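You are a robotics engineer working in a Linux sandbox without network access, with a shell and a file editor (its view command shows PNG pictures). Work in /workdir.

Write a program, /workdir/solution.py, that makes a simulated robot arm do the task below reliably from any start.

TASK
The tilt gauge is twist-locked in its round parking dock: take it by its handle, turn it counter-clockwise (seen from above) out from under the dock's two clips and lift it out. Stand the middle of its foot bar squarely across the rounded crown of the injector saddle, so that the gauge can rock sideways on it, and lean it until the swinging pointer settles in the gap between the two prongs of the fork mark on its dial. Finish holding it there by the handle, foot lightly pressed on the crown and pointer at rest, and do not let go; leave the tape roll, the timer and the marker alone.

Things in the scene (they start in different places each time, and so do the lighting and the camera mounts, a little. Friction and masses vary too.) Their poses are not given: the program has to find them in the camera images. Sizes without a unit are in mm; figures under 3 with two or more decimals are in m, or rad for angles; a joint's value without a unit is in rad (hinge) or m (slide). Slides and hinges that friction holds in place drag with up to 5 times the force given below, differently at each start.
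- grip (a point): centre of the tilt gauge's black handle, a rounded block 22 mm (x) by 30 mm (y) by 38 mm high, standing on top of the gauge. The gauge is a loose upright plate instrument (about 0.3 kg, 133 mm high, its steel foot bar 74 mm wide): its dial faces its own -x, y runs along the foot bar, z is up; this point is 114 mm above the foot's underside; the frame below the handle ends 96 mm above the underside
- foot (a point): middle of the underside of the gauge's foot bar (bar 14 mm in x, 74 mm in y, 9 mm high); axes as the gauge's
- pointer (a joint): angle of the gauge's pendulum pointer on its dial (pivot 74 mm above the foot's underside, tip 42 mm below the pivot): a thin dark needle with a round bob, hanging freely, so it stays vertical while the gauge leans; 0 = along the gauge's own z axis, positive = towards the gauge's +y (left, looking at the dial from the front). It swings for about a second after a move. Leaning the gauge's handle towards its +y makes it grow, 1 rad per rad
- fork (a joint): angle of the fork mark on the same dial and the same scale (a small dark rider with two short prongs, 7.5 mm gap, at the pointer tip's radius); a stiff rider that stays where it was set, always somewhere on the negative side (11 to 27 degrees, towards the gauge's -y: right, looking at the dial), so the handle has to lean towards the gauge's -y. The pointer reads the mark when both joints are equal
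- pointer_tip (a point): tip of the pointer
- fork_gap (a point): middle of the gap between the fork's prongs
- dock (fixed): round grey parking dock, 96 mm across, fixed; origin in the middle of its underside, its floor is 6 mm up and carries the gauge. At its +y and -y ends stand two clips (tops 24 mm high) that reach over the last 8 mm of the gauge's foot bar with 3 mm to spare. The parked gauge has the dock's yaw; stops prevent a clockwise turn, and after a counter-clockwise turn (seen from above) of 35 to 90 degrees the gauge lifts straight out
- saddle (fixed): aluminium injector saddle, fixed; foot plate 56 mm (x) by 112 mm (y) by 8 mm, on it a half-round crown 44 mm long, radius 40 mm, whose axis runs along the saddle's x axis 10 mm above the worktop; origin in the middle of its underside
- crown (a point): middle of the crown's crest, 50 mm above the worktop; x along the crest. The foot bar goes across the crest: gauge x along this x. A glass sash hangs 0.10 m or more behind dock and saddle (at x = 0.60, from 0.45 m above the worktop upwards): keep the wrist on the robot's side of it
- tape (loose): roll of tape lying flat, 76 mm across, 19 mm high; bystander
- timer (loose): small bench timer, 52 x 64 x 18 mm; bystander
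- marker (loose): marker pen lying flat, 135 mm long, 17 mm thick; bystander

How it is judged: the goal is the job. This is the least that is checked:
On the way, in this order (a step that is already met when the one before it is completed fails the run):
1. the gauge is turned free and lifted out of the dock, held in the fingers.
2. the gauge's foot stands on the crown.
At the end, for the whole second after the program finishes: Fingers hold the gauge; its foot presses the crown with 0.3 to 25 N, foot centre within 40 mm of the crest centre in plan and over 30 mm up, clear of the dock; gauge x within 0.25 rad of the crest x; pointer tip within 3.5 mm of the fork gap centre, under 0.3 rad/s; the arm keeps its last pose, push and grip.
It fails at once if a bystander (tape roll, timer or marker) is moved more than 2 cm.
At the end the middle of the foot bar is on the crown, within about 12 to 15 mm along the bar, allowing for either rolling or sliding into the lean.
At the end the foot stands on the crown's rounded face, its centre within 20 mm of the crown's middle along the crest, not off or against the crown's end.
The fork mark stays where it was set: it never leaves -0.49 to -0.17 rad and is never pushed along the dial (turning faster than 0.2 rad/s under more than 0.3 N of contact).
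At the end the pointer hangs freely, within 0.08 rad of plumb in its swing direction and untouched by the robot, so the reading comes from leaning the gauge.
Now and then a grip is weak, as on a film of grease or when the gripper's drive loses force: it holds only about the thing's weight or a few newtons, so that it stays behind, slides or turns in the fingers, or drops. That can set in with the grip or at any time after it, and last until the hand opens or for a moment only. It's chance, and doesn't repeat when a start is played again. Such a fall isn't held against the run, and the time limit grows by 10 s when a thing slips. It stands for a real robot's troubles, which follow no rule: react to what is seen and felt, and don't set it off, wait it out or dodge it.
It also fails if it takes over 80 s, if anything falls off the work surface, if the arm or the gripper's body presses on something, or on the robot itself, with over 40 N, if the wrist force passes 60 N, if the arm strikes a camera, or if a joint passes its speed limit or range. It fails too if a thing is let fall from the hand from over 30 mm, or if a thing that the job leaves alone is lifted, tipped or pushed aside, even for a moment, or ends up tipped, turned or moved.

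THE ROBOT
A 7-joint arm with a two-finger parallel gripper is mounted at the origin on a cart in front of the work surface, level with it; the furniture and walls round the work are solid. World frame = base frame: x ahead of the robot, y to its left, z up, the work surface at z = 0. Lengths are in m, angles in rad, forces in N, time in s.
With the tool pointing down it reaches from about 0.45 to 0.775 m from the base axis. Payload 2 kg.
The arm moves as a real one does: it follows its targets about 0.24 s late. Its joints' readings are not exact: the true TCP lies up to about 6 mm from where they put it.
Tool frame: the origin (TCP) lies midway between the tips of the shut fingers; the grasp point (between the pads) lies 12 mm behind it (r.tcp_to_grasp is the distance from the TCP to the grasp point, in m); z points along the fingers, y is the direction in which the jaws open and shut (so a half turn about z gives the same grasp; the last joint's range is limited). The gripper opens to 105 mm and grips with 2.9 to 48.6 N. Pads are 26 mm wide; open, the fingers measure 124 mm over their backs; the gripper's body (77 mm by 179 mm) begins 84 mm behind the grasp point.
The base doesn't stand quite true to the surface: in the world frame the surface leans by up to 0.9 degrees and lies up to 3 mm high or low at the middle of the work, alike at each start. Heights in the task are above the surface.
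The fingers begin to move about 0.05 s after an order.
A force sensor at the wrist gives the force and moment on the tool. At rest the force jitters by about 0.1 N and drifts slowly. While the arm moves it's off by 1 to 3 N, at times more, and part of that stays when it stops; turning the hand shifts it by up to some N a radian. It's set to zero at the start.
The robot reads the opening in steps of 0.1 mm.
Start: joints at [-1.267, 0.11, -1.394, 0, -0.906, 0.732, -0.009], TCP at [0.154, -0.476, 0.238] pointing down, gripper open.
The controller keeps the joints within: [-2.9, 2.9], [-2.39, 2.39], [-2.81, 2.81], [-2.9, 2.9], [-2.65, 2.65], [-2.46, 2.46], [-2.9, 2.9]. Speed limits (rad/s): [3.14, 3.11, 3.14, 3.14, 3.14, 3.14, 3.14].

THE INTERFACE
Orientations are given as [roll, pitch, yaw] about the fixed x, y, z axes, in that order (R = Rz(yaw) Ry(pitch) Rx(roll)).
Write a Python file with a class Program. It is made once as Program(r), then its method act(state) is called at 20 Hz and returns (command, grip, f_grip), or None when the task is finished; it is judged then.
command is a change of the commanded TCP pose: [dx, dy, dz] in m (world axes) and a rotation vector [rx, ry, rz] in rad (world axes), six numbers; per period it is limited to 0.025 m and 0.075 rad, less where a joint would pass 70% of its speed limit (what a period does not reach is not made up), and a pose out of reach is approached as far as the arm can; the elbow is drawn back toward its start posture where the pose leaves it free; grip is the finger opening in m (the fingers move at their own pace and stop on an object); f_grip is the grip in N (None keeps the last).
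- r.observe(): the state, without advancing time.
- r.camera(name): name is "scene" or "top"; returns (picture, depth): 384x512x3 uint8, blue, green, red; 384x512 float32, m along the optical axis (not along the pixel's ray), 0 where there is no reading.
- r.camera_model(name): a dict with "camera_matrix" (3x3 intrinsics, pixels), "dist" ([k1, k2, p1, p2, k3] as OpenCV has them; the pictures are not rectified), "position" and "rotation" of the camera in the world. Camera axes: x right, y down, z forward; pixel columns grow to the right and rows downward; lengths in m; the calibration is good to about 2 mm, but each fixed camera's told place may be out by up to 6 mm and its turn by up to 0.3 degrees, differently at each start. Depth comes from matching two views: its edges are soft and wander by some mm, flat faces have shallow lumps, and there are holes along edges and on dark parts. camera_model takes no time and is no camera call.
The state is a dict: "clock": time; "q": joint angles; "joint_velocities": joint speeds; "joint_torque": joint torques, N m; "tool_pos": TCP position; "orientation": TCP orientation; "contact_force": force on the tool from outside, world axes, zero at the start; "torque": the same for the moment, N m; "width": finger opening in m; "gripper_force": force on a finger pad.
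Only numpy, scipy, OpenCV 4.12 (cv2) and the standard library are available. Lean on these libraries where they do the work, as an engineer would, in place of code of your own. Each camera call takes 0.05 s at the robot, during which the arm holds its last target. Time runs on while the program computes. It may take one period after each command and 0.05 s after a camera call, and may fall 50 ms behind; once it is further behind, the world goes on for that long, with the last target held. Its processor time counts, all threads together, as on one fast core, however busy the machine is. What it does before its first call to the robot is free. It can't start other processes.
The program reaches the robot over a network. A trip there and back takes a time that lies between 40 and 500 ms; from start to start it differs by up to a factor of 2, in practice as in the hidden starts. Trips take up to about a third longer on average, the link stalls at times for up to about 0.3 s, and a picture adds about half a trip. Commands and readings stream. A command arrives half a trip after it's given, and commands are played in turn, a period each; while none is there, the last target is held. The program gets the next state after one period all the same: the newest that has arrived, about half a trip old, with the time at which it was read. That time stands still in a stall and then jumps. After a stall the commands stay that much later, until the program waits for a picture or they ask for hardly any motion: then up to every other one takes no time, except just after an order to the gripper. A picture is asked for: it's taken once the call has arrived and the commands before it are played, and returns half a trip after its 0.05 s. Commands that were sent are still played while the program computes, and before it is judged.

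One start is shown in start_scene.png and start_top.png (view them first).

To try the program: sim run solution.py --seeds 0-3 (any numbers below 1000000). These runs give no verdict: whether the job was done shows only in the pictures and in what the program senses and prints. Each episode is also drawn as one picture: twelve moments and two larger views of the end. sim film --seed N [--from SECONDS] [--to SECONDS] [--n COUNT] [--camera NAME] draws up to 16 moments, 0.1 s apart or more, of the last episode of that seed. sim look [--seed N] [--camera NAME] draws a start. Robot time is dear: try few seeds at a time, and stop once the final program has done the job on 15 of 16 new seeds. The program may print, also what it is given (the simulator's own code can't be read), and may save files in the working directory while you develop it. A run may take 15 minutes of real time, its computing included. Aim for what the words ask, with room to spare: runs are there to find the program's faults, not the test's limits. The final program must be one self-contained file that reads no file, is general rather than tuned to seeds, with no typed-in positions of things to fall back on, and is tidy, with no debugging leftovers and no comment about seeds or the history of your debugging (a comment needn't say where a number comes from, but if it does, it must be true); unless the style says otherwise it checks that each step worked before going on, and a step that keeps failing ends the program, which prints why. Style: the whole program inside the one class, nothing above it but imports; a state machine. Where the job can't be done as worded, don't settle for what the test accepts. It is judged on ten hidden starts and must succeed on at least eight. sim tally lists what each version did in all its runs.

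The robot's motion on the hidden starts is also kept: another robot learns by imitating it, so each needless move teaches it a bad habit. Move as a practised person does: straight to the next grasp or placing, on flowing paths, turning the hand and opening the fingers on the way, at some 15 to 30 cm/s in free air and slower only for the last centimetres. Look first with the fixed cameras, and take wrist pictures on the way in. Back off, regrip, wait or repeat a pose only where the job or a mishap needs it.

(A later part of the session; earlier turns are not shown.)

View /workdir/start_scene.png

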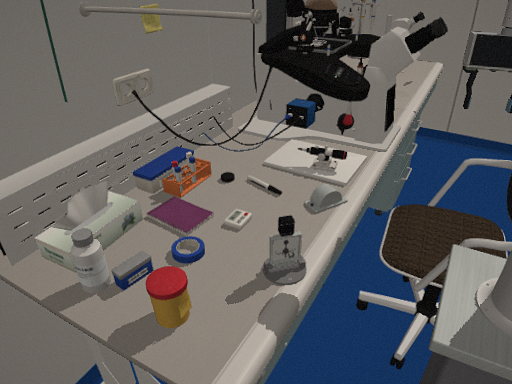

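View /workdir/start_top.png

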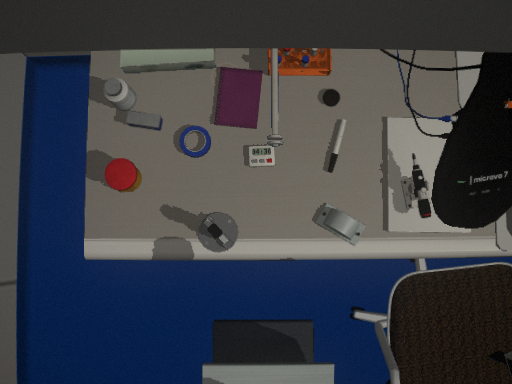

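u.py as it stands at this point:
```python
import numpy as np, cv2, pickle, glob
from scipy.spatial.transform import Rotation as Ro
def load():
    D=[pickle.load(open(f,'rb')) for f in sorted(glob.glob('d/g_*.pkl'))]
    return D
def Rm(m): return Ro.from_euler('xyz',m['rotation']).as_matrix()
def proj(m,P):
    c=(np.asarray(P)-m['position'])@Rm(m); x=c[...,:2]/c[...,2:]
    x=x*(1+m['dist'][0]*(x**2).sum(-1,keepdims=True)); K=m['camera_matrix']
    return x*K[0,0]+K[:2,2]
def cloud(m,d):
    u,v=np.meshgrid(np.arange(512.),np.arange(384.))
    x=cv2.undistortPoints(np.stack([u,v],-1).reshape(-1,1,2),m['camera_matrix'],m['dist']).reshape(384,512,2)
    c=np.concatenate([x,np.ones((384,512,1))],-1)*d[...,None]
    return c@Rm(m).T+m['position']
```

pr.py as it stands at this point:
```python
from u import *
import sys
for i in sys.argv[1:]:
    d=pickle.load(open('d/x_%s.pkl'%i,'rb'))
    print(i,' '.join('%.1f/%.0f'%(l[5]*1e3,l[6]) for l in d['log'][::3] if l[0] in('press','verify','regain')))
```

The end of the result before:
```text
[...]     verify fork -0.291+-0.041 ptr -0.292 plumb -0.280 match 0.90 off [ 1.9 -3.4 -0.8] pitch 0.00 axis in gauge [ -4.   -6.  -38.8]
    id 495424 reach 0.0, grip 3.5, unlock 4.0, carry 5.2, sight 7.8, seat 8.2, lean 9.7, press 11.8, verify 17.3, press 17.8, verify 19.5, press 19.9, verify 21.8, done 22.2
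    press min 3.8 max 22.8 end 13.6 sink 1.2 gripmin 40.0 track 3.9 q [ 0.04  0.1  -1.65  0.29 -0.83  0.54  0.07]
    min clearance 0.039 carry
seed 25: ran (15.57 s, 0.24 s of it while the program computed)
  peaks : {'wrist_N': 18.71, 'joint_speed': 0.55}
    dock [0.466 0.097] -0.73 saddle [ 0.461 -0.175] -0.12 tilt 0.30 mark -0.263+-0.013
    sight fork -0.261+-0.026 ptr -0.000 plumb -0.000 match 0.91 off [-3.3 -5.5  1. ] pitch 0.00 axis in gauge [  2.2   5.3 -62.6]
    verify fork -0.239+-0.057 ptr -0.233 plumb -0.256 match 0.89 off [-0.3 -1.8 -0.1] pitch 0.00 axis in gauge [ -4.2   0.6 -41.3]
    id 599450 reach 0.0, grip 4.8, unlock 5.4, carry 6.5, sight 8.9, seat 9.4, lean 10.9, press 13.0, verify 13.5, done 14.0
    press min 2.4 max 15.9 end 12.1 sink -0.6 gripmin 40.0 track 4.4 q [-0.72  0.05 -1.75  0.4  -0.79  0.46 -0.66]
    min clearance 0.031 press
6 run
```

```bash
cd /workdir; cat > pr.py <<'E'
from u import *
import sys
for i in sys.argv[1:]:
    d=pickle.load(open('d/x_%s.pkl'%i,'rb'));o=[];t=''
    for l in d['log'][::3]:
        if l[0] in('lean','press','verify'):
            n=-Ro.from_rotvec(l[3]).as_matrix()[:,2]
            if l[0]!=t: t=l[0];o.append(t.upper())
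            o.append('%.1f/%.0f'%(l[5]*1e3,l[6]))
    print(i,*o)
E
python3 pr.py 495424 317496 768259 370594 182966 599450
python3 - <<'E'
from u import *
np.set_printoptions(suppress=True,precision=1,linewidth=200)
d=pickle.load(open('d/x_495424.pkl','rb'))
L=[l for l in d['log'] if l[0] in('lean','press')]
for l in L[:130:3]: print(l[0],'%.2f %.1f P %.1f'%(l[4],l[5]*1e3,l[6]),(l[1]['q']-L[-1][1]['q'])*1e3,l[1]['joint_torque'][:4],(l[1]['tool_pos']-l[2])*1e3)
E
```

```text
495424 LEAN -0.2/4 -0.2/12 -0.2/13 -0.2/19 -0.2/19 -0.3/19 -0.3/18 -0.3/18 -0.3/18 -0.3/17 -0.3/17 -0.3/16 -0.3/17 -0.3/17 PRESS -0.7/17 -1.3/17 -1.9/16 1.2/14 1.2/11 1.0/16 0.4/21 -0.2/23 -0.8/23 -1.4/23 -2.0/20 -2.6/17 -3.2/17 1.2/11 1.2/11 1.0/16 0.4/19 -0.2/20 -0.8/20 -1.4/20 -2.0/21 -2.6/21 1.2/15 1.2/14 1.2/15 1.2/15 0.6/19 -0.0/19 -0.6/19 -1.2/19 -1.8/19 -2.4/19 -3.0/19 -3.6/15 1.2/13 1.2/11 1.2/10 VERIFY 1.2/19 PRESS 0.6/19 -0.0/19 -0.6/19 -1.2/19 -1.8/19 -2.4/19 -3.0/19 -3.6/19 1.2/13 1.2/13 1.2/13 VERIFY 1.2/13 PRESS 0.8/17 0.2/17 -0.4/17 -1.0/17 -1.6/17 -2.2/17 -2.8/17 -3.4/17 -4.0/17 1.2/12 1.2/11 1.2/9 1.2/9
317496 LEAN -1.3/4 -1.3/11 -1.3/14 -1.4/21 -1.4/19 -1.4/18 -1.4/17 -1.4/16 -1.4/15 -1.4/15 -1.4/14 -1.4/14 -1.4/14 -1.4/14 PRESS -0.5/14 -0.5/14 -0.7/15 -1.3/18 -1.9/18 -2.5/18 -3.1/19 -0.5/13 -0.5/12 -0.5/8 VERIFY -0.5/15 PRESS -0.9/16 -1.5/17 -2.1/17 -2.7/16 -3.3/17 -3.9/17 -0.5/11 -0.5/9 -0.5/8 VERIFY -0.5/16 PRESS -1.1/16 -1.7/16 -2.3/16 -2.9/16 -0.5/10 -0.5/10 -0.5/10 VERIFY -0.5/14
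768259 LEAN 0.0/4 0.0/12 0.0/12 -0.1/21 -0.2/21 -0.3/20 -0.3/19 -0.4/18 -0.4/18 -0.4/18 -0.4/18 -0.4/18 -0.4/17 -0.4/18 -0.4/18 PRESS -0.6/18 -1.2/18 -1.8/18 -2.4/16 1.1/13 1.1/9 0.7/17 0.1/22 -0.5/22 -1.1/22 -1.7/22 -2.3/22 -2.9/16 -3.5/16 1.1/11 1.1/11 1.1/14 0.5/17 -0.1/19 -0.7/19 -1.3/20 -1.9/19 -2.5/19 -3.1/19 1.1/14 1.1/14 1.1/9 1.1/14 0.9/17 0.3/18 -0.3/18 -0.9/17 -1.5/18 -2.1/18 -2.7/18 -3.3/17 -3.9/18 1.1/12 1.1/11 1.1/6 VERIFY 1.1/10
370594 LEAN -1.0/4 -1.0/11 -1.0/15 -1.0/15 -1.0/16 -1.0/18 -1.0/16 -1.0/16 -1.0/13 -1.0/4 -0.7/-0 -0.4/-0 -0.1/0 0.2/-0 PRESS 0.5/0 0.8/-0 1.1/1 1.4/1 0.1/5 0.1/6 0.1/10 VERIFY 0.1/10
182966 LEAN 0.5/3 0.5/8 0.5/13 0.5/15 0.3/22 0.3/19 0.2/18 0.2/15 0.2/14 0.2/12 0.2/10 0.2/10 0.2/10 0.2/9 0.2/9 0.2/10 0.2/10 PRESS 1.9/10 1.9/10 1.9/11 1.5/16 0.9/18 0.3/19 -0.3/19 -0.9/19 1.9/13 1.9/10 2.0/2 1.9/4 1.9/6 1.9/6 VERIFY 1.9/5
599450 LEAN -1.3/2 -1.3/8 -1.3/11 -1.3/8 -1.3/14 -1.3/12 -1.3/11 -1.3/11 -1.3/11 -1.3/11 -1.3/11 -1.3/10 -1.3/10 -1.3/9 PRESS -0.6/9 -0.6/9 -0.6/10 VERIFY -0.6/12
lean 0.00 -0.2 P 4.0 [ 283.8   83.4  134.1 -281.3   -4.6   74.1  340.3] [  8.1 -11.7  11.1   2.4] [ 0.3 -0.2  0.2]
lean 0.02 -0.2 P 9.8 [ 283.7   83.2  133.8 -281.4   -4.6   73.6  340.2] [ 8.2 -9.2  8.9  2.5] [0.6 1.8 0.2]
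lean 0.05 -0.2 P 12.8 [ 283.8   83.2  133.6 -281.4   -4.    73.7  340. ] [  6.6 -11.2   9.1   2.8] [1.  5.6 0.3]
lean 0.09 -0.2 P 17.7 [ 283.6   83.1  133.5 -278.    -3.9   72.5  334.2] [-11.  -28.7   5.    3.6] [ 1.4 11.9  0.5]
lean 0.13 -0.2 P 19.2 [ 270.2   77.1  126.5 -262.8   -3.    66.8  315.2] [-10.7 -29.2   3.5   4.1] [ 1.9 16.9  1. ]
lean 0.18 -0.3 P 18.4 [ 241.    63.6  110.3 -233.3   -1.9   55.3  281.6] [-10.7 -27.7   3.7   3.6] [ 2.2 19.5  1.7]
lean 0.22 -0.3 P 19.0 [ 201.3   47.5   89.6 -193.3   -0.8   41.6  235.9] [-10.9 -26.4   3.8   2.8] [ 2.3 20.4  2.4]
lean 0.26 -0.3 P 18.5 [ 155.4   31.9   67.3 -147.    -0.    28.3  182.5] [-11.  -25.1   3.9   1.8] [ 2.3 19.8  2.9]
lean 0.27 -0.3 P 18.5 [ 108.    19.1   45.8 -100.8    0.1   17.2  126.7] [ -9.7 -24.3   4.2   1.8] [ 2.2 16.7  2.8]
lean 0.28 -0.3 P 17.0 [ 64.1  10.2  27.2 -59.3   0.1   9.4  75.1] [ -8.  -24.2   4.8   1.9] [ 2.  11.7  2. ]
lean 0.28 -0.3 P 16.6 [ 29.6   5.   13.3 -26.9   0.    4.7  34.5] [ -6.3 -24.4   5.4   1.9] [2.  7.4 1.2]
lean 0.28 -0.3 P 16.1 [ 9.8  2.6  5.5 -8.5  0.   2.5 11.4] [ -5.5 -24.9   5.8   2. ] [1.9 4.9 0.7]
lean 0.28 -0.3 P 16.4 [ 3.4  1.9  3.  -2.2  0.   1.9  3.2] [ -7.  -25.1   5.5   2.1] [1.9 4.3 0.5]
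lean 0.28 -0.3 P 16.7 [ 1.8  1.7  2.4 -0.6  0.   1.7  0.8] [ -7.4 -25.1   5.4   2.2] [1.9 4.1 0.5]
press 0.28 -0.5 P 16.7 [ 1.5  1.7  2.2 -0.2  0.   1.7  0.2] [ -7.5 -25.1   5.4   2.2] [1.9 4.2 0.3]
press 0.28 -1.1 P 16.9 [ 1.4  1.7  2.1 -0.1  0.   1.7  0. ] [ -7.5 -25.1   5.4   2.3] [ 1.9  4.3 -0.3]
press 0.28 -1.7 P 16.5 [ 1.4  1.7  2.1 -0.   0.   1.7  0. ] [ -7.6 -25.3   5.5   2.3] [ 1.9  4.5 -0.9]
press 0.28 1.2 P 14.4 [1.3 1.6 2.1 0.  0.  1.7 0. ] [ -7.8 -26.3   6.4   2.2] [1.8 3.7 1.9]
press 0.28 1.2 P 11.8 [ 1.1  1.6  2.1  0.  -0.   1.7  0. ] [ -8.1 -27.7   7.6   2.2] [1.9 3.6 1.9]
press 0.28 1.2 P 11.6 [0.9 1.6 2.  0.  0.  1.7 0. ] [ -6.7 -25.2   6.9   2.2] [1.8 3.5 1.9]
press 0.28 0.6 P 20.2 [0.9 1.4 1.7 0.1 0.1 1.1 0. ] [ -5.1 -21.5   4.2   2.2] [1.9 3.6 1.3]
press 0.28 -0.0 P 22.6 [0.9 1.4 1.6 0.1 0.  0.8 0. ] [ -4.8 -20.7   3.5   2.3] [2.  3.8 0.7]
press 0.28 -0.6 P 22.6 [0.8 1.4 1.6 0.1 0.  0.8 0. ] [ -5.2 -21.5   3.9   2.3] [2.  4.  0.1]
press 0.28 -1.2 P 22.7 [0.9 1.4 1.6 0.  0.  0.8 0. ] [ -5.8 -23.    5.    2.3] [ 2.   4.1 -0.5]
press 0.28 -1.8 P 22.6 [0.9 1.4 1.6 0.  0.  0.8 0. ] [ -6.6 -24.7   6.2   2.2] [ 2.   4.3 -1.1]
press 0.28 -2.4 P 16.7 [ 0.9  1.2  1.5  0.  -0.   0.8  0. ] [ -7.3 -25.5   7.4   2.2] [ 2.   4.5 -1.6]
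press 0.28 -3.0 P 16.8 [ 0.9  1.2  1.5  0.  -0.   0.8  0. ] [ -8.  -27.2   8.7   2.1] [ 2.   4.6 -2.2]
press 0.28 1.2 P 11.0 [ 0.9  1.   1.4  0.  -0.1  0.8  0. ] [ -8.8 -27.9  10.    2.1] [1.9 3.5 1.9]
press 0.28 1.2 P 10.8 [ 0.9  1.   1.4  0.  -0.1  0.8  0. ] [ -9.5 -29.6  11.3   2.1] [1.9 3.5 1.9]
press 0.28 1.2 P 10.7 [ 0.9  1.1  1.4  0.  -0.1  0.8  0. ] [ -6.3 -22.7   6.8   2.2] [1.9 3.5 1.9]
press 0.28 0.6 P 18.5 [0.9 0.9 1.1 0.1 0.  0.7 0. ] [ -5.  -19.6   4.8   2.3] [1.9 3.6 1.3]
press 0.28 -0.0 P 20.0 [0.9 0.9 1.  0.1 0.1 0.7 0. ] [ -4.7 -18.9   4.1   2.3] [1.9 3.8 0.7]
press 0.28 -0.6 P 20.5 [0.9 0.9 1.  0.1 0.  0.4 0. ] [ -5.1 -19.8   4.6   2.3] [1.9 4.  0.1]
press 0.28 -1.2 P 20.4 [0.9 0.9 1.  0.1 0.  0.4 0. ] [ -5.8 -21.3   5.7   2.2] [ 1.9  4.1 -0.5]
press 0.28 -1.8 P 20.5 [0.9 0.9 1.  0.1 0.  0.4 0. ] [ -6.5 -22.9   6.9   2.2] [ 1.9  4.3 -1. ]
press 0.28 -2.4 P 20.5 [0.9 0.9 1.  0.1 0.  0.4 0. ] [ -7.3 -24.6   8.2   2.2] [ 2.   4.5 -1.6]
press 0.28 -3.0 P 17.2 [ 0.9  0.8  1.   0.  -0.   0.4  0. ] [ -8.  -24.7   9.4   2.1] [ 1.9  4.6 -2.2]
press 0.28 1.2 P 14.8 [ 0.9  0.7  1.   0.  -0.   0.4  0. ] [ -8.7 -27.1  10.7   2.1] [1.9 3.5 1.9]
press 0.28 1.2 P 14.6 [ 0.9  0.7  1.   0.  -0.   0.4  0. ] [ -8.9 -27.8  11.4   2. ] [1.9 3.5 1.9]
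press 0.28 1.2 P 14.8 [ 0.9  0.7  1.   0.  -0.   0.4  0. ] [ -5.5 -20.2   6.1   2.2] [1.9 3.5 1.9]
press 0.28 0.8 P 18.8 [0.9 0.6 0.8 0.1 0.  0.4 0. ] [ -4.8 -18.4   4.8   2.3] [1.8 3.6 1.5]
press 0.28 0.2 P 18.8 [0.9 0.6 0.8 0.  0.  0.4 0. ] [ -4.7 -18.    4.3   2.3] [1.8 3.7 0.9]
press 0.28 -0.4 P 18.7 [0.9 0.6 0.8 0.1 0.  0.4 0. ] [ -5.  -18.6   4.6   2.3] [1.9 3.9 0.3]
press 0.28 -1.0 P 18.7 [0.9 0.6 0.8 0.1 0.  0.4 0. ] [ -5.6 -20.    5.6   2.3] [ 1.9  4.1 -0.3]
```

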